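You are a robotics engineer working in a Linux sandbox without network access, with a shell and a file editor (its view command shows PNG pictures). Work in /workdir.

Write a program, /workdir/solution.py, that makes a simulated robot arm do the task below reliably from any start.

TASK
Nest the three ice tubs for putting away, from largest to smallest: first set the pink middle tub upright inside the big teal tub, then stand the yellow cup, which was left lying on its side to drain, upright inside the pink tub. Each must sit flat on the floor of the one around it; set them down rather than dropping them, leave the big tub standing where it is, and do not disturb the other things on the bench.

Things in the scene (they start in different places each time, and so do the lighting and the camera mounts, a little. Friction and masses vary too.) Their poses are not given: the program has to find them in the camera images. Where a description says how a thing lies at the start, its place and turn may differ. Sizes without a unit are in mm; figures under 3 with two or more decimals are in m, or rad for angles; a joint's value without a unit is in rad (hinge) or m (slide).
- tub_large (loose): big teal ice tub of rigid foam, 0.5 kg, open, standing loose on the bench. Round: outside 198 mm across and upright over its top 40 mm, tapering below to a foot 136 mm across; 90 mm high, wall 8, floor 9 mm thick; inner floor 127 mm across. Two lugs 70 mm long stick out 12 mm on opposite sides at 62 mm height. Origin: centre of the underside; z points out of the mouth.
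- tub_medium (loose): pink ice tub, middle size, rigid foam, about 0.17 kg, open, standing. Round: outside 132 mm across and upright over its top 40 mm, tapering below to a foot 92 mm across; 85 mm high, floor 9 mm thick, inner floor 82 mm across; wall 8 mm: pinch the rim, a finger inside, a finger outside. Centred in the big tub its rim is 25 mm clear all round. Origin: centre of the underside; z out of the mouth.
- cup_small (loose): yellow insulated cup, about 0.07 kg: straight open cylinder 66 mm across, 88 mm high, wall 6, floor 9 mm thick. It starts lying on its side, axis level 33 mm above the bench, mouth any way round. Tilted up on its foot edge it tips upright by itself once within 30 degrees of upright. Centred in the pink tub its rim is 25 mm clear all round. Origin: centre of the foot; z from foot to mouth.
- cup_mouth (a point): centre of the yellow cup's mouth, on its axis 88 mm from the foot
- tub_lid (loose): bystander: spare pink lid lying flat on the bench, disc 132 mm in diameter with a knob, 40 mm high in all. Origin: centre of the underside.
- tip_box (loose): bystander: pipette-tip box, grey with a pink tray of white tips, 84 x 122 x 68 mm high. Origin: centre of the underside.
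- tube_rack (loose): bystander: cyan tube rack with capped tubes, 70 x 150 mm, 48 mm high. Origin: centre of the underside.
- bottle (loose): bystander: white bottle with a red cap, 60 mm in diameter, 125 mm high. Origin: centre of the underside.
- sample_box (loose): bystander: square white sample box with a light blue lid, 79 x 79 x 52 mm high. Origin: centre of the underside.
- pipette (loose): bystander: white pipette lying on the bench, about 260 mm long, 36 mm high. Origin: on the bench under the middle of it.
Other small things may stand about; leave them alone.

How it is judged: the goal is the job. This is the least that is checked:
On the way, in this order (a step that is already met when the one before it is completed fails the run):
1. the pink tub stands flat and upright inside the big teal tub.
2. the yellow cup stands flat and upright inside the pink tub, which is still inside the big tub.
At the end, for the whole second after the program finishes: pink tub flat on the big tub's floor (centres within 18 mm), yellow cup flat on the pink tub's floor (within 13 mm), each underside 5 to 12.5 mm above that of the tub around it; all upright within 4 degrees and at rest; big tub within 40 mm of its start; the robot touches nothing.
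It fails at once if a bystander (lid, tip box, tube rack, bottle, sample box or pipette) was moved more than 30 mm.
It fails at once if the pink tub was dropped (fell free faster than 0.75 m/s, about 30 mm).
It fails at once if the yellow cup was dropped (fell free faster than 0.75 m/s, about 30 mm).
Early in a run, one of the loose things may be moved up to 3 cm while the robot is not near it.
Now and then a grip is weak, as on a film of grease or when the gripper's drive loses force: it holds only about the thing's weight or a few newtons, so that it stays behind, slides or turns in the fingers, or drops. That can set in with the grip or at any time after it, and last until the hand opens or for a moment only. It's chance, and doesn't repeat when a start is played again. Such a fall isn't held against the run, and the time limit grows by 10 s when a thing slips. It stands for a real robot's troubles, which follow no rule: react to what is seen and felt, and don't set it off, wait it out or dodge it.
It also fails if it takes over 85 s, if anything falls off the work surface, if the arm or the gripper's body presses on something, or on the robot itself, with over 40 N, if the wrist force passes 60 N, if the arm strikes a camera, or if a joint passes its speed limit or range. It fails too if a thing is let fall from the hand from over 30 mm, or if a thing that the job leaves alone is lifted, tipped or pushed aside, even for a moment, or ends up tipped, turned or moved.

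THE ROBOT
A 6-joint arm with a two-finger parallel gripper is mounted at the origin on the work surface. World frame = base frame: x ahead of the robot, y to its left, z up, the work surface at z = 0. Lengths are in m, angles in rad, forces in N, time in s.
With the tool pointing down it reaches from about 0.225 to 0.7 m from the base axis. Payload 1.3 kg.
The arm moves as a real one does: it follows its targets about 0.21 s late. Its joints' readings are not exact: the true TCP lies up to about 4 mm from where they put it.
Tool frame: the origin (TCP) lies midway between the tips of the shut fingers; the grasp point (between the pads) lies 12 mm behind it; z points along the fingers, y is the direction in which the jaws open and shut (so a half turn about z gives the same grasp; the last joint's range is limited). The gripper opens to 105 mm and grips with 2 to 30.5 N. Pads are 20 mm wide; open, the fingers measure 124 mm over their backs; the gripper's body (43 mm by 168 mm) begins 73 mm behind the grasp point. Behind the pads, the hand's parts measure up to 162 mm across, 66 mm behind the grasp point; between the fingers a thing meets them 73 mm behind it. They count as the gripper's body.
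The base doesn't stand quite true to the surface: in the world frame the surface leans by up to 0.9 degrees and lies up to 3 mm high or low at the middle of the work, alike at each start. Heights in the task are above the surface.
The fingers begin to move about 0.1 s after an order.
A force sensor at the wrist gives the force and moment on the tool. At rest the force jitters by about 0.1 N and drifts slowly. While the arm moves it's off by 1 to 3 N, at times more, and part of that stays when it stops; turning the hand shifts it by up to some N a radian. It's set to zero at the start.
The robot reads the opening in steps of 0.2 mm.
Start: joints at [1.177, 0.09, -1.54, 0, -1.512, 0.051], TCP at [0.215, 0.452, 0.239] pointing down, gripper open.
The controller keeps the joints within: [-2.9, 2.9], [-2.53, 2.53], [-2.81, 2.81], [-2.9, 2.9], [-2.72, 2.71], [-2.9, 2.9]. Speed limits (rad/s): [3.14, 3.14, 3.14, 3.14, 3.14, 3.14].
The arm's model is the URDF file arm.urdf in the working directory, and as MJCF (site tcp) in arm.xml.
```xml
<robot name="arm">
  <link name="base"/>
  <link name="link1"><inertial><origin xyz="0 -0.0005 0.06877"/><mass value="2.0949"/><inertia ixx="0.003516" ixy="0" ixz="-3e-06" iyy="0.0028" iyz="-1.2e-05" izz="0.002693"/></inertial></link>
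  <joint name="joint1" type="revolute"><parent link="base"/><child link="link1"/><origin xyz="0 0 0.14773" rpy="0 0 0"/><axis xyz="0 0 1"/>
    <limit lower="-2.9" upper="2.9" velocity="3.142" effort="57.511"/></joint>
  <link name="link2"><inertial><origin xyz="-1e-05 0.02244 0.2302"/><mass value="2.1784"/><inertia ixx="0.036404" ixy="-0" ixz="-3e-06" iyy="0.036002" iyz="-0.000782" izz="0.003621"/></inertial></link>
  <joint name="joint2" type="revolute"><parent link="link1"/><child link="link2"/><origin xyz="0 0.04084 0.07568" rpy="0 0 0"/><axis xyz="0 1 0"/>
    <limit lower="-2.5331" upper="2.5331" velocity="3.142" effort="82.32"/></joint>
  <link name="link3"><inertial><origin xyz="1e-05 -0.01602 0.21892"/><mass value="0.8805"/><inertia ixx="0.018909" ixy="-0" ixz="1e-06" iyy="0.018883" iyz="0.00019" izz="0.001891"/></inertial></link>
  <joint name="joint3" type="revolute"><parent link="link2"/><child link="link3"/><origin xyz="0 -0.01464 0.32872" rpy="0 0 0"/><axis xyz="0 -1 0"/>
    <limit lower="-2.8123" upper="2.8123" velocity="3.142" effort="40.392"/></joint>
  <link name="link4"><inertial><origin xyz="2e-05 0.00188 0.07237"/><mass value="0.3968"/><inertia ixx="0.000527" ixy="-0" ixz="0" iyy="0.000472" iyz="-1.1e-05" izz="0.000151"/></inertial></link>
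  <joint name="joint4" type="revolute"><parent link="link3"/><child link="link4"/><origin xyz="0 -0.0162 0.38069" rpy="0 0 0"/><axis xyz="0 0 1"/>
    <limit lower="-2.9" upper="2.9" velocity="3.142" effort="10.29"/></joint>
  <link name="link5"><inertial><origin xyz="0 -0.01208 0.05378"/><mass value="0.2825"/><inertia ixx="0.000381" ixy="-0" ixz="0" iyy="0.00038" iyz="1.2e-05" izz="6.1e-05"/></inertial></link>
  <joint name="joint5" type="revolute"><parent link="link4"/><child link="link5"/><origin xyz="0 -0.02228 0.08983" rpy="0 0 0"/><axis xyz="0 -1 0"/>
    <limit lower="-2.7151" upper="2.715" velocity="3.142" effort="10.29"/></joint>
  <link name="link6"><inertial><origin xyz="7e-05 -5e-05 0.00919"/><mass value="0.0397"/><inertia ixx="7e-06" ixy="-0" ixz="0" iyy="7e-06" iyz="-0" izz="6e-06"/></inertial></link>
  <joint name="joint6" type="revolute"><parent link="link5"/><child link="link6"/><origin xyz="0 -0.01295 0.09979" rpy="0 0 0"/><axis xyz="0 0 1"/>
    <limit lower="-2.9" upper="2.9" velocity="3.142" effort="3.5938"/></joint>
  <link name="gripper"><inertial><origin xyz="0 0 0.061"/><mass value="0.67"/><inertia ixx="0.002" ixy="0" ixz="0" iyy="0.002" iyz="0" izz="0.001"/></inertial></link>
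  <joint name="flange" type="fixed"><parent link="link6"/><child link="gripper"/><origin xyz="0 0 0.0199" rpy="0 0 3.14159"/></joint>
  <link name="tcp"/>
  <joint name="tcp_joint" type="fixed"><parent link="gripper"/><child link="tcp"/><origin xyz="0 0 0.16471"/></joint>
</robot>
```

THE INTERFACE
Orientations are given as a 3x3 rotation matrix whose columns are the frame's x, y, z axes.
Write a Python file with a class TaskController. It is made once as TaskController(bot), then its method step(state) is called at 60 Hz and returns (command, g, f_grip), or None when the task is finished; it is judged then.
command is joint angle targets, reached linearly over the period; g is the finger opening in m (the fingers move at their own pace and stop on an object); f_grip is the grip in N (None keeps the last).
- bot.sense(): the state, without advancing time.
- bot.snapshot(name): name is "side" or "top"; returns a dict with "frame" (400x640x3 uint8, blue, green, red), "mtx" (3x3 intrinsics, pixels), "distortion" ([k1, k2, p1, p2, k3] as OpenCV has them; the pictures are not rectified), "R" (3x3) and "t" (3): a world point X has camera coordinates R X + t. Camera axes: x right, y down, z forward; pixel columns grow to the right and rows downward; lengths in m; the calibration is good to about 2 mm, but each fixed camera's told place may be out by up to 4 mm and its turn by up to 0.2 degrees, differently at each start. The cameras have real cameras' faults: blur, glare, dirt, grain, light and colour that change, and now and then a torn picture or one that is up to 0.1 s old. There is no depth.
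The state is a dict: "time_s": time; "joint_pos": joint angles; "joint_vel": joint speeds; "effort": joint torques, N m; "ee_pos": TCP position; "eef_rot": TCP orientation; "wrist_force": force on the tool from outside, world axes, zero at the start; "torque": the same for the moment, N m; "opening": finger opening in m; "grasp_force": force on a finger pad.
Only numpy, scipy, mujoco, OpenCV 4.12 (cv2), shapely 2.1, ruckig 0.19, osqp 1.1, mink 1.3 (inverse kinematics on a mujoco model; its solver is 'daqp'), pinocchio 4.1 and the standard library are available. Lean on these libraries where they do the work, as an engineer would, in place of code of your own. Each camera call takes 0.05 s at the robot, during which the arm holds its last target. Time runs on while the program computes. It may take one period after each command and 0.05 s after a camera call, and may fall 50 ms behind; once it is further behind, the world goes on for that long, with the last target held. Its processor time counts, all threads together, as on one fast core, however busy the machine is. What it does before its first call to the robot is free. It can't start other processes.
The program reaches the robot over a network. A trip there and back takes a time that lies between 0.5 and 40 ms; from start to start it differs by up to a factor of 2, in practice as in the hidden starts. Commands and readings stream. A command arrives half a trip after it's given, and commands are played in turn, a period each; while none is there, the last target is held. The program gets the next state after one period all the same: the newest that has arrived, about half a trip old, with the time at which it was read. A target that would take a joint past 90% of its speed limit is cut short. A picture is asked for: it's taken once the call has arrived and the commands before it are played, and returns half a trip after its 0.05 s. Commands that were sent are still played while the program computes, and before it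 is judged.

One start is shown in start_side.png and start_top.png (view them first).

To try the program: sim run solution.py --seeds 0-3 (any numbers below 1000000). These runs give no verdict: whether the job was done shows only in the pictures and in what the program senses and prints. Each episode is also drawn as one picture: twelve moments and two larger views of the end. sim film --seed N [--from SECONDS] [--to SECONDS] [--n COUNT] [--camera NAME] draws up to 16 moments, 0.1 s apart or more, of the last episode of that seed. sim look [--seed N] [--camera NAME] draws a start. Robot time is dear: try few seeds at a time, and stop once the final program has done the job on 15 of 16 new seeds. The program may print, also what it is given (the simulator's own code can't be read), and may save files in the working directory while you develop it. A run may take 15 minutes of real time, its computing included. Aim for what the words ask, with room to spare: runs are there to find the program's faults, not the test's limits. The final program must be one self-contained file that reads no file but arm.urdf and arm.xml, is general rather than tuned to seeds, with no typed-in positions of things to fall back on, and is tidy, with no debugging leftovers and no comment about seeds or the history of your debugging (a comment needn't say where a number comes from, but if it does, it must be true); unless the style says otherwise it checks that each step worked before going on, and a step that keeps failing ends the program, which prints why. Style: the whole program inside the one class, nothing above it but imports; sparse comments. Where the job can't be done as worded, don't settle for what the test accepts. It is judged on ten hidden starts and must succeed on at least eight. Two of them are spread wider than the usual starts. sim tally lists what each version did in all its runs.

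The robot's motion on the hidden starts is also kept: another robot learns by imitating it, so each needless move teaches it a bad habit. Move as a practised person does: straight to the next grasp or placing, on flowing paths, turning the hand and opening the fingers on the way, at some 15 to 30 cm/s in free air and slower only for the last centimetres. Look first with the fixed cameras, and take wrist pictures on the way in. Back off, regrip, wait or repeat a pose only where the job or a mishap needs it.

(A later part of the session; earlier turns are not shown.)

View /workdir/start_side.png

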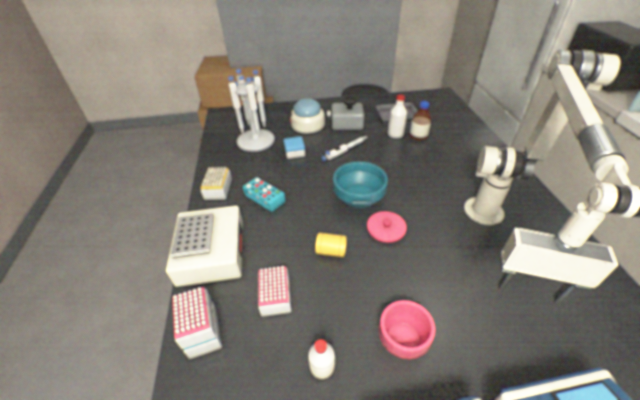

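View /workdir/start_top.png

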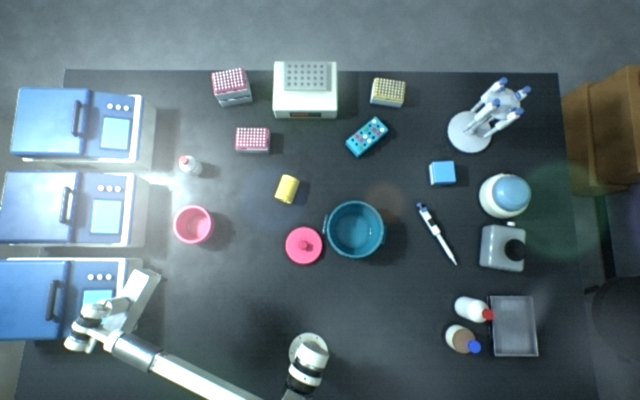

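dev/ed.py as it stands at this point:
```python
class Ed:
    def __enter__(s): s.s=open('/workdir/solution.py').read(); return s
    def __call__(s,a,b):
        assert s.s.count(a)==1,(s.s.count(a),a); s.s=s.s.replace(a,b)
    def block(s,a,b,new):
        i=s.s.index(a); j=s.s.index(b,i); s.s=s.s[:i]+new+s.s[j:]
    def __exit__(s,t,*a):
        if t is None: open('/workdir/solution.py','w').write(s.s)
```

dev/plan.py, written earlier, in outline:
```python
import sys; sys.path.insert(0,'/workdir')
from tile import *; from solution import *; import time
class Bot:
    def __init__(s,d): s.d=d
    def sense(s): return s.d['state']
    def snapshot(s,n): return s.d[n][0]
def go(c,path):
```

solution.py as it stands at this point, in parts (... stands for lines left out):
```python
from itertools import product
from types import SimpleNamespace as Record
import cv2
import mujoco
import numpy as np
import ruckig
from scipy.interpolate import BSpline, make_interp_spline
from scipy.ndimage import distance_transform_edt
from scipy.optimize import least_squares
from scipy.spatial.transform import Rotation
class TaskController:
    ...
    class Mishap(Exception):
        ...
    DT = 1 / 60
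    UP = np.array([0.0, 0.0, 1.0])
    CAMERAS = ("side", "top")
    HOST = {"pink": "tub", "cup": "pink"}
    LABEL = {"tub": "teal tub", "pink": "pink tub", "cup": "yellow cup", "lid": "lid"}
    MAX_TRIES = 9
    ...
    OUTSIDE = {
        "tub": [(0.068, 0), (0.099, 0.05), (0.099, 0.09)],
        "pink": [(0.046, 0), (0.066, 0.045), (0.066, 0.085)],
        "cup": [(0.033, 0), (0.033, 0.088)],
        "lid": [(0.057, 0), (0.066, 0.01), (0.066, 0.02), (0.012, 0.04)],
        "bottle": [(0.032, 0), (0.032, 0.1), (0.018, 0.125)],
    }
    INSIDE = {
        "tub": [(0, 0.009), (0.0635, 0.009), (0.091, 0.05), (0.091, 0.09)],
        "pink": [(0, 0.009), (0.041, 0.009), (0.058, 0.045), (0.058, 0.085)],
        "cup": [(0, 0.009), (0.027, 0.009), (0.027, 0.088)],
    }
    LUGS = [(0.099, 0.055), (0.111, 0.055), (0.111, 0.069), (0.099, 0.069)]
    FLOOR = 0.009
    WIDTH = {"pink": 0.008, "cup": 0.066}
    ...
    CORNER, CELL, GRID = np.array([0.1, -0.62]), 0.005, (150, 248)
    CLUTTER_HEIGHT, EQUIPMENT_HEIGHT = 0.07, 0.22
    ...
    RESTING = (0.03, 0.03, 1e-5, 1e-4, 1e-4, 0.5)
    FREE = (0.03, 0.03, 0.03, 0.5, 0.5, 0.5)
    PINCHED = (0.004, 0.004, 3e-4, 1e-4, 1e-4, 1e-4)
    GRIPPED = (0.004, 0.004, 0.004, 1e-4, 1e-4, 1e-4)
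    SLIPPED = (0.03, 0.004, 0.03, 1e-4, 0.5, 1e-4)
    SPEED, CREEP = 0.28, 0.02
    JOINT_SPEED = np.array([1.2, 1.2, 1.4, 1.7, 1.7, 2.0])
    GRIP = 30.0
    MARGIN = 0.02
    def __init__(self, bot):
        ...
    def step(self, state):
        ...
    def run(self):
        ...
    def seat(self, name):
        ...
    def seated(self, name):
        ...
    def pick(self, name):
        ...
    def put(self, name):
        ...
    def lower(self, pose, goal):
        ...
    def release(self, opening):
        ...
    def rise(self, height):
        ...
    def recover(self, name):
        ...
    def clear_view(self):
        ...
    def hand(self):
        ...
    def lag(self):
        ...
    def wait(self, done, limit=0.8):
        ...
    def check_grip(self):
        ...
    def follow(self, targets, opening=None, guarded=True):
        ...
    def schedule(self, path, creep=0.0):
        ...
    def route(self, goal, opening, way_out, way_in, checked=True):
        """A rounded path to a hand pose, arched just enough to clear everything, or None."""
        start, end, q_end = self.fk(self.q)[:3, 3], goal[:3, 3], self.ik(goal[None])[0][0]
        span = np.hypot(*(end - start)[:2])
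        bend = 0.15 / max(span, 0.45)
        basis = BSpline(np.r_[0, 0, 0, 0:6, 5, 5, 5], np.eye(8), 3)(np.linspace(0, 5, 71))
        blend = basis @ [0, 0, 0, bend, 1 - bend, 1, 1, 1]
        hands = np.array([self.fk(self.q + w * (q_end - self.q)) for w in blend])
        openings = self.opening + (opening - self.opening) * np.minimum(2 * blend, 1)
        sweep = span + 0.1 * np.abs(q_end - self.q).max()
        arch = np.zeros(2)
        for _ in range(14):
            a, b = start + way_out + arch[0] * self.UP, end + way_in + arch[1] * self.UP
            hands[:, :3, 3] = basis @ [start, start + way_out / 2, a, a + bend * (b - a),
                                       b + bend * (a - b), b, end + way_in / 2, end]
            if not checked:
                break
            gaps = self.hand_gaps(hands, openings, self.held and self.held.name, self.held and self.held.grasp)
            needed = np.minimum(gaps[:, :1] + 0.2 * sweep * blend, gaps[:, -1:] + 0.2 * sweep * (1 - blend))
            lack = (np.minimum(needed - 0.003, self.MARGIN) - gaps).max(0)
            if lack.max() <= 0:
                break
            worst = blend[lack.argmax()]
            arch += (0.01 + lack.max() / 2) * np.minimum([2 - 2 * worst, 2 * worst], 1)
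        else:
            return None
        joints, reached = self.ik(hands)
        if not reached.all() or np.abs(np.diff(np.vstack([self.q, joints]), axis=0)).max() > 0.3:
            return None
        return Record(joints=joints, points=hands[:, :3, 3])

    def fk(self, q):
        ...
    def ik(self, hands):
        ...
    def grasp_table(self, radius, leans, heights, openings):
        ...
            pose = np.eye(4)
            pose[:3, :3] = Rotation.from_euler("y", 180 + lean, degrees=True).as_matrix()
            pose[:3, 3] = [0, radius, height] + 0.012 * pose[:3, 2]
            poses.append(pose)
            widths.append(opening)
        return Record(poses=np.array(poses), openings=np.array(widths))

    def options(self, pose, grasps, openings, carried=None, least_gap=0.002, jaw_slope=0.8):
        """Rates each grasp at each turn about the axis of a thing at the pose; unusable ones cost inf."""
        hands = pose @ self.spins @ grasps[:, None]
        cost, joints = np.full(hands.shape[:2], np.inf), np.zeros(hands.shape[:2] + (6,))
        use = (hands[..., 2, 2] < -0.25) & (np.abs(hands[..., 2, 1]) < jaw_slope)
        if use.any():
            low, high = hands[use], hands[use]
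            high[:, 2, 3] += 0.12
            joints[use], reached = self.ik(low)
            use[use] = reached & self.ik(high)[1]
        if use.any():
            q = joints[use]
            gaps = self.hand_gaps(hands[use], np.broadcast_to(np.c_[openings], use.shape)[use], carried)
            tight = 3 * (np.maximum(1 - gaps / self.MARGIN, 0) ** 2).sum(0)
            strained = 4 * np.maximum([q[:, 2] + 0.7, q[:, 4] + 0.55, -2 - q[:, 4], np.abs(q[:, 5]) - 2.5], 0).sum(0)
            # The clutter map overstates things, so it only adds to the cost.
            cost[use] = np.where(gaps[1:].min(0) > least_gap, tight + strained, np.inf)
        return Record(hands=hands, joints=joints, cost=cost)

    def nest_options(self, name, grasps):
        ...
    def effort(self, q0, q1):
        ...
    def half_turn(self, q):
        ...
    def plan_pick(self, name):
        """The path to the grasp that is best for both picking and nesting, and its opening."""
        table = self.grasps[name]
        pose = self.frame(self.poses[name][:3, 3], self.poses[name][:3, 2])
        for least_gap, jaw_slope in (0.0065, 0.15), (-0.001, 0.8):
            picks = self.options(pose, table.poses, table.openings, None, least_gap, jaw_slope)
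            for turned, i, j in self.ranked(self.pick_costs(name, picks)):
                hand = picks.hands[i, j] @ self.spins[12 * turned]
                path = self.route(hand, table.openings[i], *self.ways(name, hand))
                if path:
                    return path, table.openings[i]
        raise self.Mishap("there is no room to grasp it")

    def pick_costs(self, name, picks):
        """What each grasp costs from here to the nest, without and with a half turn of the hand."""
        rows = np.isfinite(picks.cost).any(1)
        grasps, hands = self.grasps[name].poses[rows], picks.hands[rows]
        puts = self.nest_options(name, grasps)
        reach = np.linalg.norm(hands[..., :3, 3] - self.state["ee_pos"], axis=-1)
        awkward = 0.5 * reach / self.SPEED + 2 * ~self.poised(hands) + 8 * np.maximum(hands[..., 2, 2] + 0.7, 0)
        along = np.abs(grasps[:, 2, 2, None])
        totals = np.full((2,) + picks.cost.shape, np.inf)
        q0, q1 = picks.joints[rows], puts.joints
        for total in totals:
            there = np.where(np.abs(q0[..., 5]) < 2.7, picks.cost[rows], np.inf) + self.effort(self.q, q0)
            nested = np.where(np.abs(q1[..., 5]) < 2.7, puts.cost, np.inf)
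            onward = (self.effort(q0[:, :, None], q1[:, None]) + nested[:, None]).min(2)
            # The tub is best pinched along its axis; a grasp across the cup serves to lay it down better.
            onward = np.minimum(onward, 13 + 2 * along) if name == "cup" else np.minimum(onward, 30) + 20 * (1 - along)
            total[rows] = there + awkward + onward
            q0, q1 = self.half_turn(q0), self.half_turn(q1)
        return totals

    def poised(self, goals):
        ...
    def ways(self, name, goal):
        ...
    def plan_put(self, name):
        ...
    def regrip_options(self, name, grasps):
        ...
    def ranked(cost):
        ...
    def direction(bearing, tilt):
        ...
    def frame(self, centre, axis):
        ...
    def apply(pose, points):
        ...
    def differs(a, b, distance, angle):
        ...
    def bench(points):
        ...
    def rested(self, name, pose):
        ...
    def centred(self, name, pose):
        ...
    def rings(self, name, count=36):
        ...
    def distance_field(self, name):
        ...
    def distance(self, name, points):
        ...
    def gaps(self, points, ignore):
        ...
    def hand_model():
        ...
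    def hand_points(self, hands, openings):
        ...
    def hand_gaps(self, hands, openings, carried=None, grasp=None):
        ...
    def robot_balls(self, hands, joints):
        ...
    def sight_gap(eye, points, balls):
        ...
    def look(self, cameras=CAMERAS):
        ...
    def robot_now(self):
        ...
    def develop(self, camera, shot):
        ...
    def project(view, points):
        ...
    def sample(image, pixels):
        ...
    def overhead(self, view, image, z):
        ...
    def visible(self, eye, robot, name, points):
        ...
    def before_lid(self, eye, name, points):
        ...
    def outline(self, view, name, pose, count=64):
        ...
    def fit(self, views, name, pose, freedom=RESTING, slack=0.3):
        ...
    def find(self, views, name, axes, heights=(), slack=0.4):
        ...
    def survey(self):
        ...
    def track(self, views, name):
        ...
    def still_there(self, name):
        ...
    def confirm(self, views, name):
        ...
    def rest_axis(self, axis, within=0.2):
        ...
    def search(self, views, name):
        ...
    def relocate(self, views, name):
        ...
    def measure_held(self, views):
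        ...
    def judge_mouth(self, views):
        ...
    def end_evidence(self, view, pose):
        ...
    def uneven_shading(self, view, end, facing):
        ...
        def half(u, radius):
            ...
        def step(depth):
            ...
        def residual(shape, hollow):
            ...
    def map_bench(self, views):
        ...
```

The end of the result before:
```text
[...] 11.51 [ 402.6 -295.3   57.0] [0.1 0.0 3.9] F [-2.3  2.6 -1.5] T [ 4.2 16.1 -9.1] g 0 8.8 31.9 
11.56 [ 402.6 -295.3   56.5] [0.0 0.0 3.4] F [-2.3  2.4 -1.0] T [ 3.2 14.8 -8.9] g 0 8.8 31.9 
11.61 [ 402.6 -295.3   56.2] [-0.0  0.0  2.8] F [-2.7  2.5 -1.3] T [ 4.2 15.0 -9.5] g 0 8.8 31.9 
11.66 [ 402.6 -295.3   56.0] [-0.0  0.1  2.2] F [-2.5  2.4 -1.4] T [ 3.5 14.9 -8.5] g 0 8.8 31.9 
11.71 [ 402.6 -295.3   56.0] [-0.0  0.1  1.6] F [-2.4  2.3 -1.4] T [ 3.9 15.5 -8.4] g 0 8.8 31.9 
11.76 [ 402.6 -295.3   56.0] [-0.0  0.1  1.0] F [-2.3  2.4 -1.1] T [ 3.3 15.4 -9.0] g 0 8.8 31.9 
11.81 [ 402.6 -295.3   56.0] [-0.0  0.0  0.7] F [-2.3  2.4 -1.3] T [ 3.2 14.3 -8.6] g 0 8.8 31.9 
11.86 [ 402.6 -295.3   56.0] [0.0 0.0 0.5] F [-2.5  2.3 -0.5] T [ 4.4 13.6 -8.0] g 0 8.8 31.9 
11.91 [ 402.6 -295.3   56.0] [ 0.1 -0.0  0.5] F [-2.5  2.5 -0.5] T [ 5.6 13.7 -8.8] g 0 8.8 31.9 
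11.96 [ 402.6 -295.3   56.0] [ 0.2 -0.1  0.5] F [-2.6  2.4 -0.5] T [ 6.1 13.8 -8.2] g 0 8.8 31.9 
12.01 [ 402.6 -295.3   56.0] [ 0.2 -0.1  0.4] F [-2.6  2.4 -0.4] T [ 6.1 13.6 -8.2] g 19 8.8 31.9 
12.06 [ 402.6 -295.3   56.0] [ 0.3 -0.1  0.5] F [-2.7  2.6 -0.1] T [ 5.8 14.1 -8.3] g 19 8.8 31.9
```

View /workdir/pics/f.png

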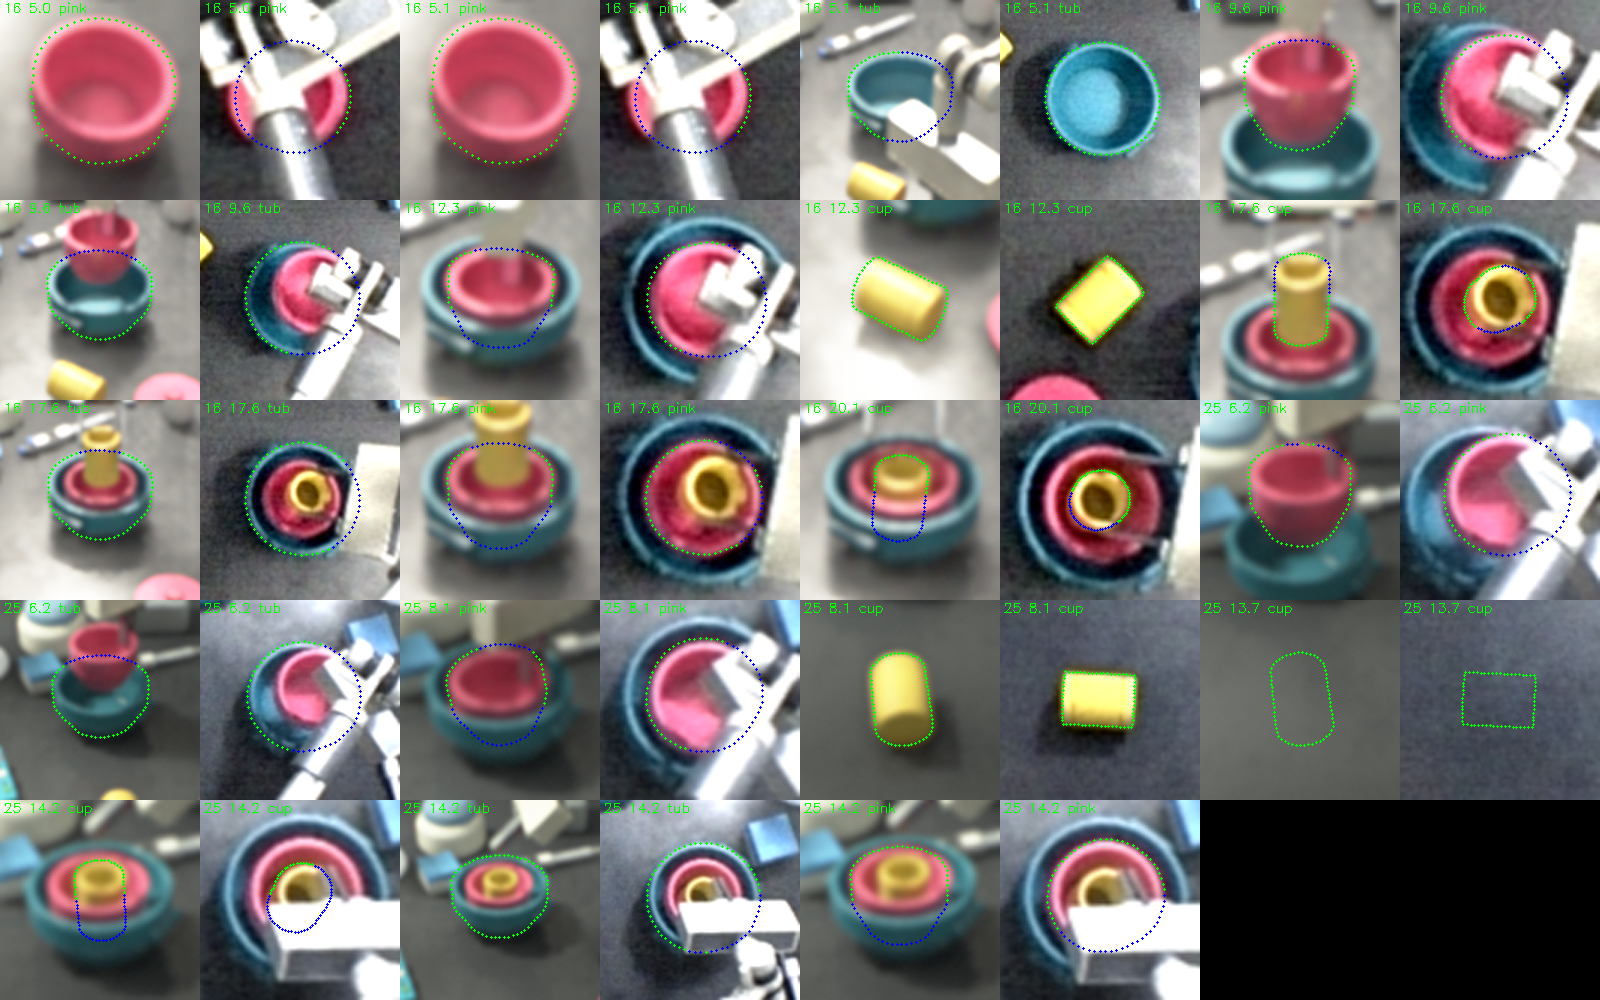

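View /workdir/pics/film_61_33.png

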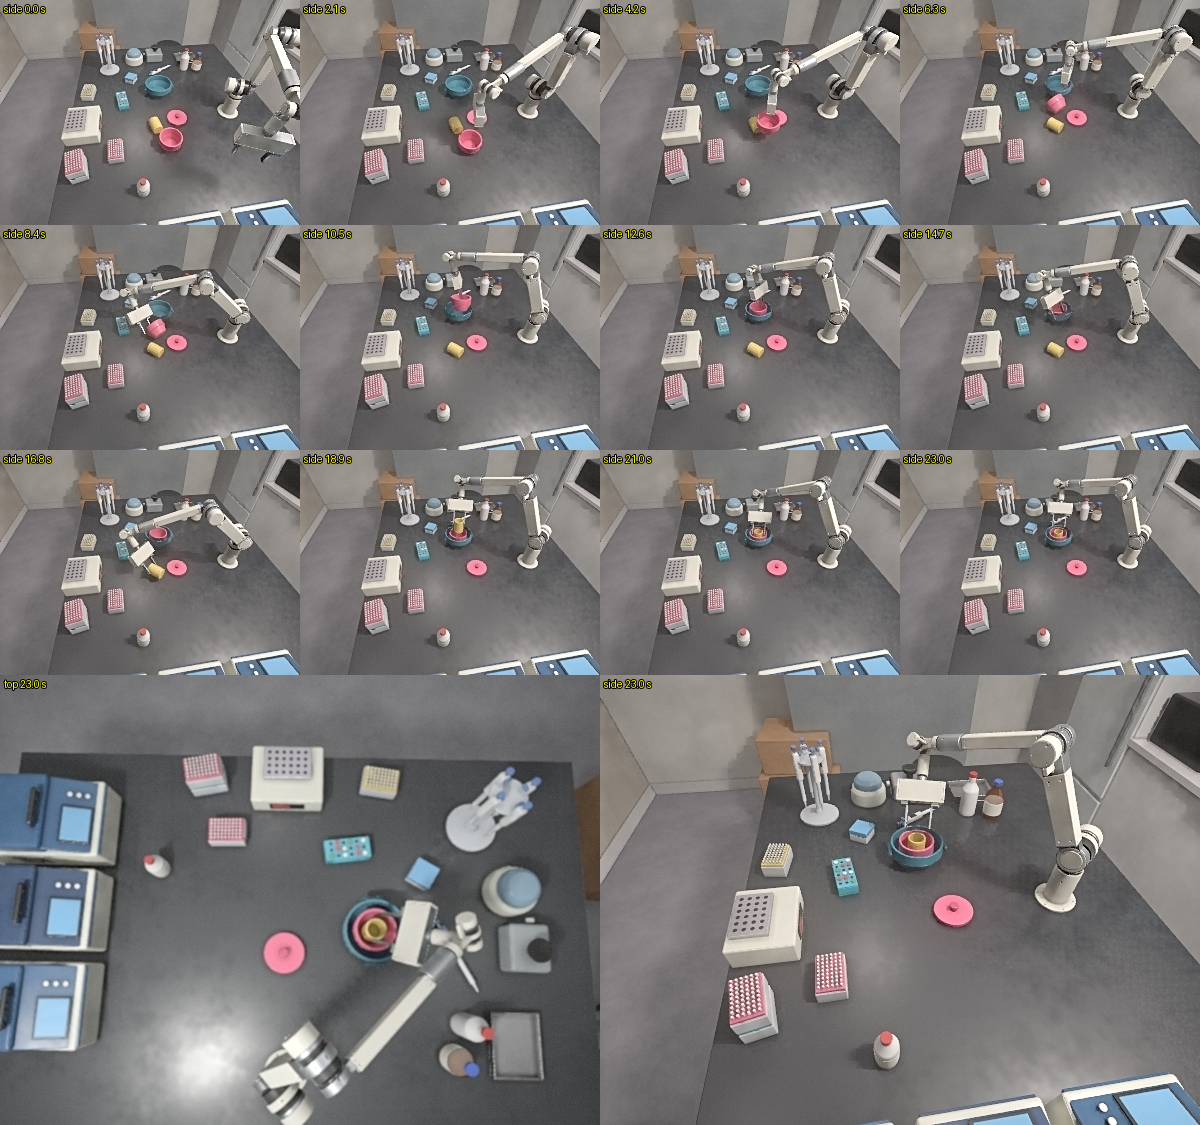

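```bash
cd /workdir/dev; python - <<'E'
from ed import Ed
with Ed() as r:
    r("(0.15 if name == \"cup\" else 0.35)","(0.24 if name == \"cup\" else 0.35)")
    r("""        slid = fit.pose[2, 3] - rival.pose[2, 3] > 0.008
        slipped = rival.score > fit.score + 0.04 and (slid or self.differs(fit.pose, rival.pose, 0.015, scatter))
""","""        apart = fit.pose[2, 3] - rival.pose[2, 3] > 0.008 or self.differs(fit.pose, rival.pose, 0.015, scatter)
        slipped = rival.score > fit.score + (0.04 if apart else 0.15)
""")
    r("20 * (1 - along)","40 * (1 - along)")
    r("(0, -20, 20, -35, 35)","(0, -20, 20, -35, 35, -52, 52)")
    r("to_go[0] > 0.15 and","to_go[0] > 0.1 and")
    r("        self.held = None\n        self.state = bot","        self.held = None\n        self.fallen = set()\n        self.state = bot")
    r("""        return np.hypot(*error[:2]) < 0.025 and""","""        # What fell into its host may be caught askew on the tapered wall, too slightly to see.
        slack = 0.025 if name not in self.fallen else 0.01 if name == "pink" else 0
        return np.hypot(*error[:2]) < slack and""")
    r("        self.poses[name] = goal\n","        self.poses[name] = goal\n        self.fallen.discard(name)\n")
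    r.block("        if self.held:\n            yield from self.wait(lambda: self.state[\"grasp","    # ---- Motion",'''        if self.held:
            yield from self.wait(lambda: self.state["grasp_force"] > 1.5 or self.state["opening"] < 0.003, 0.4)
            if self.state["opening"] > self.WIDTH[name] - 0.003 and self.state["grasp_force"] > 0.5:
                self.held.width = self.state["opening"]
                self.measure_held(self.look())
                return
            self.held = None
            self.fallen.add(name)
        if self.state["ee_pos"][2] < 0.13:
            yield from self.rise(0.15 - self.state["ee_pos"][2])
        for _ in range(3):
            if self.watch(name):
                return
            yield from self.clear_view()
        raise self.Mishap("it cannot be seen at rest")

    def clear_view(self):
        """Swings the arm aside, away from the side camera if there is room."""
        goal = self.spins[-2 if self.q[0] > -0.4 else 3] @ self.fk(self.q)
        goal[2, 3] = max(goal[2, 3], 0.2)
        path = self.route(goal, self.opening, 0.02 * self.UP, 0 * self.UP)
        if path:
            yield from self.follow(self.schedule(path)[0])

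''')
    r.block("    def search(self","    def measure_held",'''    def watch(self, name):
        """Looks until a loose thing is seen at rest, then takes stock of the bench; says whether it was."""
        for _ in range(20):
            before, views = self.poses[name], self.look()
            if not self.relocate(views, name):
                return False
            if not self.differs(before, self.poses[name], 0.002, 0.06):
                self.take_stock(views, name)
                return True
        return False

    def take_stock(self, views, known):
        for name in ("tub", "pink", "cup"):
            if name != known and not self.track(views, name):
                self.relocate(views, name)
        self.map_bench(views)
        self.judge_mouth(views)

    def relocate(self, views, name):
        """Finds a thing in any attitude, first where it was last, then anywhere; says whether it did."""
        last = self.poses[name]
        free = self.fit(views, name, last, self.FREE)
        if free.score < max(0.1, 0.2 * free.seen):
            axes = [self.UP, -self.UP] + [self.direction(k * np.pi / 3, tilt) for k in range(6) for tilt in (0.7, 1.3)]
            free = max(free, self.find(views, name, axes, heights=(0.04, 0.08, 0.12)), key=lambda fit: fit.score)
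        fits = [self.fit(views, name, pose) for start in (last, free.pose) for pose in self.rest_poses(name, start)]
        best = max(fits, key=lambda fit: fit.score)
        if free.score > best.score + 0.1:
            # It leans on something; only both cameras together can tell how high.
            if not free.stereo:
                return False
            best = free
        if best.good:
            way_round = np.copysign(1, best.pose[:3, 2] @ last[:3, 2]) if name == "cup" else 1
            self.poses[name] = self.frame(best.pose[:3, 3], way_round * best.pose[:3, 2])
            if name == "cup" and self.differs(best.pose, last, 0.04, 0.5):
                self.mouth_evidence = 0.0
        return best.good

    def rest_poses(self, name, pose):
        """The nearest pose in which a thing rests on the bench and, if that is near, in its host."""
        tilts = np.array({"tub": [0], "pink": [0, 1.15, np.pi], "cup": [0, np.pi / 2, np.pi]}[name])
        tilt = tilts[np.abs(tilts - np.arccos(np.clip(pose[2, 2], -1, 1))).argmin()]
        axis = self.direction(np.arctan2(pose[1, 2], pose[0, 2]), tilt)
        if name in self.HOST and np.hypot(*(pose[:3, 3] - self.seat(name))[:2]) < 0.04:
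            return [self.frame(np.r_[pose[:2, 3], self.seat(name)[2]], self.UP)]
        return [self.rested(name, self.frame(pose[:3, 3], axis))]

''')
    r("[self.fit(views, name, pose) for start in (last, free.pose) for pose in self.rest_poses(name, start)]","[self.fit(views, name, self.rest_pose(name, pose)) for pose in (last, free.pose)]")
    r("def rest_poses","def rest_pose"); r("rests on the bench and, if that is near, in its host.","rests by itself, in its host or on the bench.")
    r("return [self.frame(np.r_[pose[:2, 3], self.seat(name)[2]], self.UP)]","return self.frame(np.r_[pose[:2, 3], self.seat(name)[2]], self.UP)")
    r("return [self.rested(name, self.frame(pose[:3, 3], axis))]","return self.rested(name, self.frame(pose[:3, 3], axis))")
    r("matched=matched.sum())","matched=matched.sum(), stereo=seen.min() > 0.2)")
    r.block("    def rest_axis","    def watch","")
    r.block("        goal = self.frame(pose[:3, 3], self.rest_axis","        yield from self.lower",'''        if nesting:
            self.track(views, self.HOST[name])
        goal = self.frame(self.seat(name), self.UP) if nesting else self.rest_pose(name, pose)
''')
    r.block("        self.map_bench(views)\n        if name == \"pink\" and not","\n    def lower","        self.take_stock(views, name)\n")
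    r("self.frame(self.poses[name][:3, 3], self.rest_axis(self.poses[name][:3, 2]))","self.poses[name]")
E
cat > stress.py <<'E'
from plan import *
import collections
from multiprocessing import Pool
c=TaskController(Bot(load(0))); c.survey(); P0=dict(c.poses); st0=dict(c.state); q0=c.q.copy()
c.clutter[:,:45]=0; c.clutter[125:]=0; c.clutter[140:]=1; c.clutter_gap = c.CELL * cv2.distanceTransform(np.uint8(~c.clutter), cv2.DIST_L2, 5)
def one(s):
    g=np.random.default_rng(s); R={'tub':.111,'pink':.066,'cup':.055,'lid':.066,'bottle':.03}
    while 1:
        X={n:np.array([g.uniform(.29,.74),g.uniform(-.43,.45)]) for n in R}; X['lid']=g.uniform([.3,-.08],[.43,.08]); X['bottle']=g.uniform([.58,.4],[.72,.52])
        if all(np.hypot(*X[n])<.745 for n in('tub','pink','cup')) and all(np.linalg.norm(X[a]-X[b])>R[a]+R[b]+.005 for a in R for b in R if a<b): break
    mode=sys.argv[1]; A={n:c.UP for n in R}; A['cup']=c.direction(g.uniform(0,7),{'up':0,'down':np.pi}.get(mode,np.pi/2))
    if mode=='side': A['pink']=c.direction(g.uniform(0,7),1.15)
    c.poses={n:c.rested(n,c.frame(np.r_[X[n],0],A[n])) for n in R}; c.state=dict(st0); c.q=q0.copy(); c.held=None; c.opening=.105
    try: out=' '.join(dry(c)); k=f"regrip{out.count('REGRIP')}"
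    except c.Mishap as e: out=k=f'{e} {c.held and c.held.name} {c.seated("pink")}'
    return k,s,X,A,out
with Pool(4) as p: Rs=p.map(one,range(int(sys.argv[2])))
print(collections.Counter(r[0] for r in Rs)); import re
n=0
for k,s,X,A,out in Rs:
    if (k not in('regrip0','regrip1') or max(map(float,re.findall(r'([\d.]+)s/',out)))>4.8 or max(map(float,re.findall(r'/z([\d.]+)',out)))>.27) and (n:=n+1)<9: print(s,*[f'{n}{X[n]}' for n in('tub','pink','cup')],A['cup'],A['pink'],out)
E
cd ..; export OMP_NUM_THREADS=1; python dev/stress.py lie 600; for m in up down side; do python dev/stress.py $m 100; done
```

```text
Counter({'regrip0': 465, 'regrip1': 103, 'there is no way to set it down pink False': 11, 'there is no room to grasp it None True': 11, 'there is no way to set it down cup True': 6, 'regrip3': 3, 'regrip2': 1})
9 tub[ 0.68 -0.18] pink[0.56 0.25] cup[0.61 0.38] [0.83 0.56 0.  ] [0. 0. 1.] | pink 2.4s/z0.24 op0.05 lean0 gap101 2.3s/z0.18  cpu0.02,0.01 gap15 | cup 3.1s/z0.14 op0.096 lean90 gap26 1.1s/z0.10 REGRIP cpu0.01,0.01 gap20 | cup 0.1s/z0.02 op0.096 lean90 gap62 1.1s/z0.10 REGRIP cpu0.01,0.01 gap20 | cup 0.1s/z0.02 op0.096 lean90 gap71 1.1s/z0.10 REGRIP cpu0.01,0.01 gap20 | cup 1.3s/z0.06 op0.096 lean67 gap55 2.7s/z0.21  cpu0.02,0.01 gap4
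28 tub[0.58 0.06] pink[0.38 0.33] cup[0.68 0.29] [0.83 0.56 0.  ] [0. 0. 1.] | pink 1.8s/z0.24 op0.05 lean0 gap104 2.1s/z0.19  cpu0.02,0.01 gap15 | cup 2.1s/z0.14 op0.096 lean110 gap11 1.2s/z0.10 REGRIP cpu0.01,0.01 gap18 | cup 0.8s/z0.03 op0.096 lean90 gap48 1.1s/z0.10 REGRIP cpu0.01,0.01 gap20 | cup 0.1s/z0.02 op0.096 lean90 gap71 1.1s/z0.10 REGRIP cpu0.01,0.01 gap20 | cup 1.3s/z0.06 op0.096 lean67 gap66 2.0s/z0.21  cpu0.02,0.01 gap4
31 tub[ 0.48 -0.34] pink[ 0.42 -0.16] cup[0.3  0.31] [ 0.14 -0.99  0.  ] [0. 0. 1.] there is no way to set it down pink False
40 tub[ 0.55 -0.15] pink[ 0.63 -0.32] cup[0.35 0.45] [0.98 0.22 0.  ] [0. 0. 1.] there is no way to set it down pink False
83 tub[ 0.43 -0.39] pink[ 0.57 -0.16] cup[ 0.44 -0.21] [-0.84 -0.54  0.  ] [0. 0. 1.] there is no way to set it down cup True
96 tub[0.71 0.1 ] pink[ 0.48 -0.29] cup[0.54 0.15] [0.87 0.5  0.  ] [0. 0. 1.] there is no way to set it down cup True
98 tub[0.48 0.39] pink[0.59 0.07] cup[ 0.41 -0.41] [-0.68  0.73  0.  ] [0. 0. 1.] there is no room to grasp it None True
102 tub[ 0.32 -0.29] pink[ 0.4  -0.11] cup[0.54 0.37] [ 0.87 -0.49  0.  ] [0. 0. 1.] there is no way to set it down pink False
Counter({'regrip0': 98, 'there is no way to set it down pink False': 2})
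31 tub[ 0.48 -0.34] pink[ 0.42 -0.16] cup[0.3  0.31] [ 0. -0.  1.] [0. 0. 1.] there is no way to set it down pink False
40 tub[ 0.55 -0.15] pink[ 0.63 -0.32] cup[0.35 0.45] [0. 0. 1.] [0. 0. 1.] there is no way to set it down pink False
Counter({'regrip1': 94, 'regrip2': 2, 'there is no way to set it down pink False': 2, 'regrip3': 1, 'regrip4': 1})
2 tub[ 0.34 -0.34] pink[0.38 0.35] cup[0.6  0.32] [ 0. -0. -1.] [0. 0. 1.] | pink 1.8s/z0.24 op0.05 lean0 gap96 3.4s/z0.19  cpu0.02,0.01 gap15 | cup 3.8s/z0.15 op0.096 lean135 gap60 2.1s/z0.13 REGRIP cpu0.01,0.01 gap19 | cup 1.2s/z0.06 op0.096 lean90 gap44 1.1s/z0.10 REGRIP cpu0.01,0.01 gap20 | cup 1.2s/z0.05 op0.096 lean60 gap59 3.5s/z0.20  cpu0.02,0.01 gap8
3 tub[0.3  0.19] pink[ 0.46 -0.35] cup[0.59 0.39] [ 0. -0. -1.] [0. 0. 1.] | pink 3.6s/z0.24 op0.05 lean0 gap137 2.6s/z0.18  cpu0.02,0.01 gap15 | cup 2.5s/z0.14 op0.096 lean135 gap41 1.9s/z0.12 REGRIP cpu0.01,0.01 gap19 | cup 1.3s/z0.06 op0.096 lean90 gap101 1.1s/z0.10 REGRIP cpu0.01,0.01 gap20 | cup 1.1s/z0.05 op0.096 lean67 gap52 2.3s/z0.21  cpu0.02,0.01 gap4
9 tub[ 0.68 -0.18] pink[0.56 0.25] cup[0.61 0.38] [ 0.  0. -1.] [0. 0. 1.] | pink 2.4s/z0.24 op0.05 lean0 gap90 2.3s/z0.18  cpu0.02,0.01 gap15 | cup 3.1s/z0.15 op0.096 lean135 gap55 2.3s/z0.12 REGRIP cpu0.01,0.01 gap18 | cup 1.2s/z0.05 op0.096 lean90 gap56 1.1s/z0.10 REGRIP cpu0.01,0.01 gap20 | cup 0.1s/z0.02 op0.096 lean90 gap44 1.1s/z0.10 REGRIP cpu0.01,0.01 gap20 | cup 1.2s/z0.05 op0.096 lean60 gap56 2.7s/z0.21  cpu0.02,0.01 gap8
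28 tub[0.58 0.06] pink[0.38 0.33] cup[0.68 0.29] [ 0.  0. -1.] [0. 0. 1.] | pink 1.8s/z0.24 op0.05 lean0 gap104 2.1s/z0.19  cpu0.02,0.01 gap15 | cup 2.1s/z0.14 op0.096 lean135 gap61 1.8s/z0.13 REGRIP cpu0.01,0.01 gap18 | cup 1.2s/z0.06 op0.096 lean90 gap44 1.0s/z0.10 REGRIP cpu0.01,0.01 gap20 | cup 0.1s/z0.02 op0.096 lean90 gap44 1.0s/z0.10 REGRIP cpu0.01,0.01 gap20 | cup 0.1s/z0.02 op0.096 lean90 gap44 1.0s/z0.10 REGRIP cpu0.01,0.01 gap20
31 tub[ 0.48 -0.34] pink[ 0.42 -0.16] cup[0.3  0.31] [ 0. -0. -1.] [0. 0. 1.] there is no way to set it down pink False
40 tub[ 0.55 -0.15] pink[ 0.63 -0.32] cup[0.35 0.45] [ 0.  0. -1.] [0. 0. 1.] there is no way to set it down pink False
Counter({'regrip0': 71, 'regrip1': 19, 'regrip3': 2, 'there is no way to set it down pink False': 2, 'there is no room to grasp it None False': 2, 'there is no way to set it down cup True': 2, 'regrip2': 1, 'there is no room to grasp it None True': 1})
9 tub[ 0.68 -0.18] pink[0.56 0.25] cup[0.61 0.38] [0.83 0.56 0.  ] [ 0.64 -0.65  0.41] | pink 2.5s/z0.24 op0.05 lean20 gap45 2.5s/z0.19  cpu0.02,0.01 gap14 | cup 3.2s/z0.14 op0.096 lean90 gap26 1.1s/z0.10 REGRIP cpu0.01,0.01 gap20 | cup 0.1s/z0.02 op0.096 lean90 gap62 1.1s/z0.10 REGRIP cpu0.01,0.01 gap20 | cup 0.1s/z0.02 op0.096 lean90 gap71 1.1s/z0.10 REGRIP cpu0.01,0.01 gap20 | cup 1.3s/z0.06 op0.096 lean67 gap55 2.7s/z0.21  cpu0.02,0.01 gap4
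28 tub[0.58 0.06] pink[0.38 0.33] cup[0.68 0.29] [0.83 0.56 0.  ] [-0.89  0.19  0.41] | pink 1.5s/z0.24 op0.05 lean20 gap95 2.5s/z0.18  cpu0.02,0.01 gap14 | cup 1.9s/z0.14 op0.082 lean90 gap14 1.2s/z0.10 REGRIP cpu0.01,0.01 gap20 | cup 0.1s/z0.02 op0.096 lean90 gap48 1.1s/z0.10 REGRIP cpu0.01,0.01 gap20 | cup 0.1s/z0.02 op0.096 lean90 gap71 1.1s/z0.10 REGRIP cpu0.01,0.01 gap20 | cup 1.3s/z0.06 op0.096 lean67 gap66 2.0s/z0.21  cpu0.02,0.01 gap4
31 tub[ 0.48 -0.34] pink[ 0.42 -0.16] cup[0.3  0.31] [ 0.14 -0.99  0.  ] [ 0.11 -0.91  0.41] there is no way to set it down pink False
40 tub[ 0.55 -0.15] pink[ 0.63 -0.32] cup[0.35 0.45] [0.98 0.22 0.  ] [-0.05  0.91  0.41] there is no way to set it down pink False
52 tub[0.66 0.12] pink[ 0.34 -0.39] cup[ 0.31 -0.17] [0.36 0.93 0.  ] [ 0.18 -0.89  0.41] there is no room to grasp it None False
64 tub[0.32 0.27] pink[ 0.35 -0.41] cup[ 0.71 -0.13] [-0.01  1.    0.  ] [-0.18 -0.89  0.41] there is no room to grasp it None False
83 tub[ 0.43 -0.39] pink[ 0.57 -0.16] cup[ 0.44 -0.21] [-0.84 -0.54  0.  ] [-0.9   0.15  0.41] there is no way to set it down cup True
89 tub[0.38 0.27] pink[ 0.35 -0.37] cup[0.64 0.34] [1.   0.05 0.  ] [-0.57  0.72  0.41] | pink 3.6s/z0.24 op0.05 lean35 gap172 2.9s/z0.20  cpu0.05,0.01 gap12 | cup 2.1s/z0.14 op0.096 lean90 gap21 1.3s/z0.10 REGRIP cpu0.01,0.01 gap20 | cup 0.1s/z0.02 op0.096 lean90 gap48 1.6s/z0.10 REGRIP cpu0.01,0.01 gap20 | cup 1.1s/z0.05 op0.096 lean60 gap16 2.0s/z0.21  cpu0.03,0.01 gap8
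```

```bash
cd /workdir/dev; python - <<'E'
from ed import Ed
with Ed() as r:
    r.block("        sweep = span + 0.1","            if lack.max() <= 0",'''        load = (self.held.name, self.held.grasp) if self.held else ()

        # Near either end, the path need be no clearer than the straight way up from there.
        needed, sweep = self.MARGIN, span + 0.1 * np.abs(q_end - self.q).max()
        for k, away in (0, blend), (-1, 1 - blend):
            column = np.repeat(hands[[k]], 8, axis=0)
            column[:, 2, 3] += np.linspace(0, 0.07, 8)
            tightest = self.hand_gaps(column, openings[k], *load).min(1, keepdims=True)
            needed = np.minimum(needed, tightest - 0.003 + 0.2 * sweep * away)
        arch = np.zeros(2)
        for _ in range(14):
            a, b = start + way_out + arch[0] * self.UP, end + way_in + arch[1] * self.UP
            hands[:, :3, 3] = basis @ [start, start + way_out / 2, a, a + bend * (b - a),
                                       b + bend * (a - b), b, end + way_in / 2, end]
            lack = (needed - self.hand_gaps(hands, openings, *load)).max(0)
''')
    r("if lack.max() <= 0:","if lack.max() <= 0 or not checked:")
    r("""            q = joints[use]
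            gaps = self.hand_gaps(hands[use], np.broadcast_to(np.c_[openings], use.shape)[use], carried)
""","""            q, openings, coming = joints[use], np.broadcast_to(np.c_[openings], use.shape)[use], hands[use]
            gaps = self.hand_gaps(hands[use], openings, carried)
            if lifted:
                coming[:, 2, 3] += lifted
                gaps = np.minimum(gaps, self.hand_gaps(coming, openings))
""")
    r("least_gap=0.002, jaw_slope=0.8):","least_gap=0.002, jaw_slope=0.8, lifted=0.0):")
    r("None, least_gap, jaw_slope)",'None, least_gap, jaw_slope, 0.04 * (name == "cup"))')
    r("np.minimum(onward, 13 + 2 * along)","np.minimum(onward, 20 + 2 * along)")
E
cd ..; export OMP_NUM_THREADS=1; python dev/stress.py lie 800; for m in side; do python dev/stress.py $m 100; done
```

```text
Counter({'regrip0': 646, 'regrip1': 147, 'regrip3': 5, 'regrip2': 2})
9 tub[ 0.68 -0.18] pink[0.56 0.25] cup[0.61 0.38] [0.83 0.56 0.  ] [0. 0. 1.] | pink 2.4s/z0.24 op0.05 lean0 gap101 2.3s/z0.18  cpu0.02,0.01 gap15 | cup 3.1s/z0.14 op0.096 lean90 gap26 1.1s/z0.10 REGRIP cpu0.01,0.01 gap20 | cup 0.1s/z0.02 op0.096 lean90 gap62 1.1s/z0.10 REGRIP cpu0.01,0.02 gap20 | cup 0.1s/z0.02 op0.096 lean90 gap71 1.1s/z0.10 REGRIP cpu0.01,0.02 gap20 | cup 1.3s/z0.06 op0.096 lean67 gap55 2.7s/z0.21  cpu0.02,0.01 gap4
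28 tub[0.58 0.06] pink[0.38 0.33] cup[0.68 0.29] [0.83 0.56 0.  ] [0. 0. 1.] | pink 1.8s/z0.24 op0.05 lean0 gap104 2.1s/z0.19  cpu0.03,0.01 gap15 | cup 2.1s/z0.14 op0.096 lean110 gap11 1.2s/z0.10 REGRIP cpu0.01,0.01 gap18 | cup 0.8s/z0.03 op0.096 lean90 gap48 1.1s/z0.10 REGRIP cpu0.01,0.01 gap20 | cup 0.1s/z0.02 op0.096 lean90 gap71 1.1s/z0.10 REGRIP cpu0.01,0.01 gap20 | cup 1.3s/z0.06 op0.096 lean67 gap66 2.0s/z0.21  cpu0.02,0.01 gap4
325 tub[ 0.57 -0.04] pink[0.62 0.17] cup[0.56 0.39] [0.99 0.13 0.  ] [0. 0. 1.] | pink 2.8s/z0.24 op0.05 lean0 gap23 1.8s/z0.19  cpu0.02,0.01 gap15 | cup 2.8s/z0.14 op0.096 lean90 gap63 1.2s/z0.09 REGRIP cpu0.01,0.01 gap20 | cup 0.1s/z0.02 op0.096 lean90 gap125 1.1s/z0.10 REGRIP cpu0.01,0.01 gap20 | cup 1.2s/z0.05 op0.096 lean67 gap64 2.4s/z0.21  cpu0.02,0.01 gap4
556 tub[ 0.62 -0.31] pink[ 0.34 -0.39] cup[0.69 0.27] [1.   0.08 0.  ] [0. 0. 1.] | pink 4.0s/z0.24 op0.05 lean0 gap24 2.0s/z0.20  cpu0.02,0.01 gap15 | cup 3.3s/z0.14 op0.096 lean90 gap14 1.6s/z0.14 REGRIP cpu0.01,0.02 gap20 | cup 0.1s/z0.02 op0.096 lean90 gap48 1.1s/z0.10 REGRIP cpu0.01,0.01 gap20 | cup 0.1s/z0.02 op0.096 lean90 gap63 1.1s/z0.10 REGRIP cpu0.01,0.01 gap20 | cup 1.2s/z0.05 op0.096 lean67 gap54 3.1s/z0.20  cpu0.02,0.01 gap4
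600 tub[ 0.46 -0.25] pink[0.38 0.29] cup[0.62 0.36] [0.72 0.69 0.  ] [0. 0. 1.] | pink 1.9s/z0.24 op0.05 lean0 gap173 2.8s/z0.18  cpu0.02,0.01 gap15 | cup 3.5s/z0.14 op0.096 lean90 gap61 1.1s/z0.10 REGRIP cpu0.01,0.01 gap20 | cup 0.1s/z0.02 op0.096 lean90 gap79 1.1s/z0.10 REGRIP cpu0.01,0.01 gap20 | cup 0.1s/z0.02 op0.096 lean90 gap90 1.1s/z0.10 REGRIP cpu0.01,0.01 gap20 | cup 1.2s/z0.05 op0.096 lean67 gap77 3.0s/z0.20  cpu0.02,0.01 gap4
626 tub[ 0.64 -0.31] pink[ 0.35 -0.18] cup[0.65 0.32] [0.8 0.6 0. ] [0. 0. 1.] | pink 3.3s/z0.24 op0.05 lean0 gap108 2.0s/z0.19  cpu0.02,0.01 gap15 | cup 3.4s/z0.14 op0.096 lean90 gap29 1.2s/z0.10 REGRIP cpu0.01,0.01 gap20 | cup 0.1s/z0.02 op0.096 lean90 gap63 1.1s/z0.10 REGRIP cpu0.01,0.01 gap20 | cup 1.2s/z0.05 op0.096 lean67 gap54 3.1s/z0.20  cpu0.02,0.01 gap4
747 tub[ 0.7 -0.2] pink[ 0.41 -0.22] cup[0.61 0.35] [0.51 0.86 0.  ] [0. 0. 1.] | pink 3.5s/z0.24 op0.05 lean0 gap163 1.9s/z0.19  cpu0.02,0.01 gap15 | cup 3.1s/z0.14 op0.096 lean90 gap53 1.0s/z0.10 REGRIP cpu0.01,0.01 gap20 | cup 0.1s/z0.02 op0.096 lean90 gap62 1.1s/z0.10 REGRIP cpu0.01,0.01 gap20 | cup 0.1s/z0.02 op0.096 lean90 gap71 1.1s/z0.10 REGRIP cpu0.01,0.01 gap20 | cup 1.3s/z0.06 op0.096 lean67 gap66 2.8s/z0.21  cpu0.02,0.01 gap4
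Counter({'regrip0': 75, 'regrip1': 21, 'regrip3': 2, 'there is no room to grasp it None False': 1, 'regrip2': 1})
9 tub[ 0.68 -0.18] pink[0.56 0.25] cup[0.61 0.38] [0.83 0.56 0.  ] [ 0.64 -0.65  0.41] | pink 2.5s/z0.24 op0.05 lean20 gap45 2.5s/z0.19  cpu0.01,0.01 gap14 | cup 3.2s/z0.14 op0.096 lean90 gap26 1.1s/z0.10 REGRIP cpu0.01,0.01 gap20 | cup 0.1s/z0.02 op0.096 lean90 gap62 1.1s/z0.10 REGRIP cpu0.01,0.01 gap20 | cup 0.1s/z0.02 op0.096 lean90 gap71 1.1s/z0.10 REGRIP cpu0.01,0.01 gap20 | cup 1.3s/z0.06 op0.096 lean67 gap55 2.7s/z0.21  cpu0.02,0.01 gap4
28 tub[0.58 0.06] pink[0.38 0.33] cup[0.68 0.29] [0.83 0.56 0.  ] [-0.89  0.19  0.41] | pink 1.5s/z0.24 op0.05 lean20 gap95 2.5s/z0.18  cpu0.02,0.01 gap14 | cup 1.9s/z0.14 op0.082 lean90 gap14 1.2s/z0.10 REGRIP cpu0.01,0.01 gap20 | cup 0.1s/z0.02 op0.096 lean90 gap48 1.1s/z0.10 REGRIP cpu0.01,0.01 gap20 | cup 0.1s/z0.02 op0.096 lean90 gap71 1.1s/z0.10 REGRIP cpu0.01,0.01 gap20 | cup 1.3s/z0.06 op0.096 lean67 gap66 2.0s/z0.21  cpu0.02,0.01 gap4
52 tub[0.66 0.12] pink[ 0.34 -0.39] cup[ 0.31 -0.17] [0.36 0.93 0.  ] [ 0.18 -0.89  0.41] there is no room to grasp it None False
89 tub[0.38 0.27] pink[ 0.35 -0.37] cup[0.64 0.34] [1.   0.05 0.  ] [-0.57  0.72  0.41] | pink 3.6s/z0.24 op0.05 lean35 gap172 2.9s/z0.20  cpu0.05,0.01 gap12 | cup 2.1s/z0.14 op0.096 lean90 gap21 1.3s/z0.10 REGRIP cpu0.01,0.01 gap20 | cup 0.1s/z0.02 op0.096 lean90 gap48 1.6s/z0.10 REGRIP cpu0.01,0.01 gap20 | cup 1.1s/z0.05 op0.096 lean60 gap16 2.0s/z0.21  cpu0.03,0.01 gap8
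```

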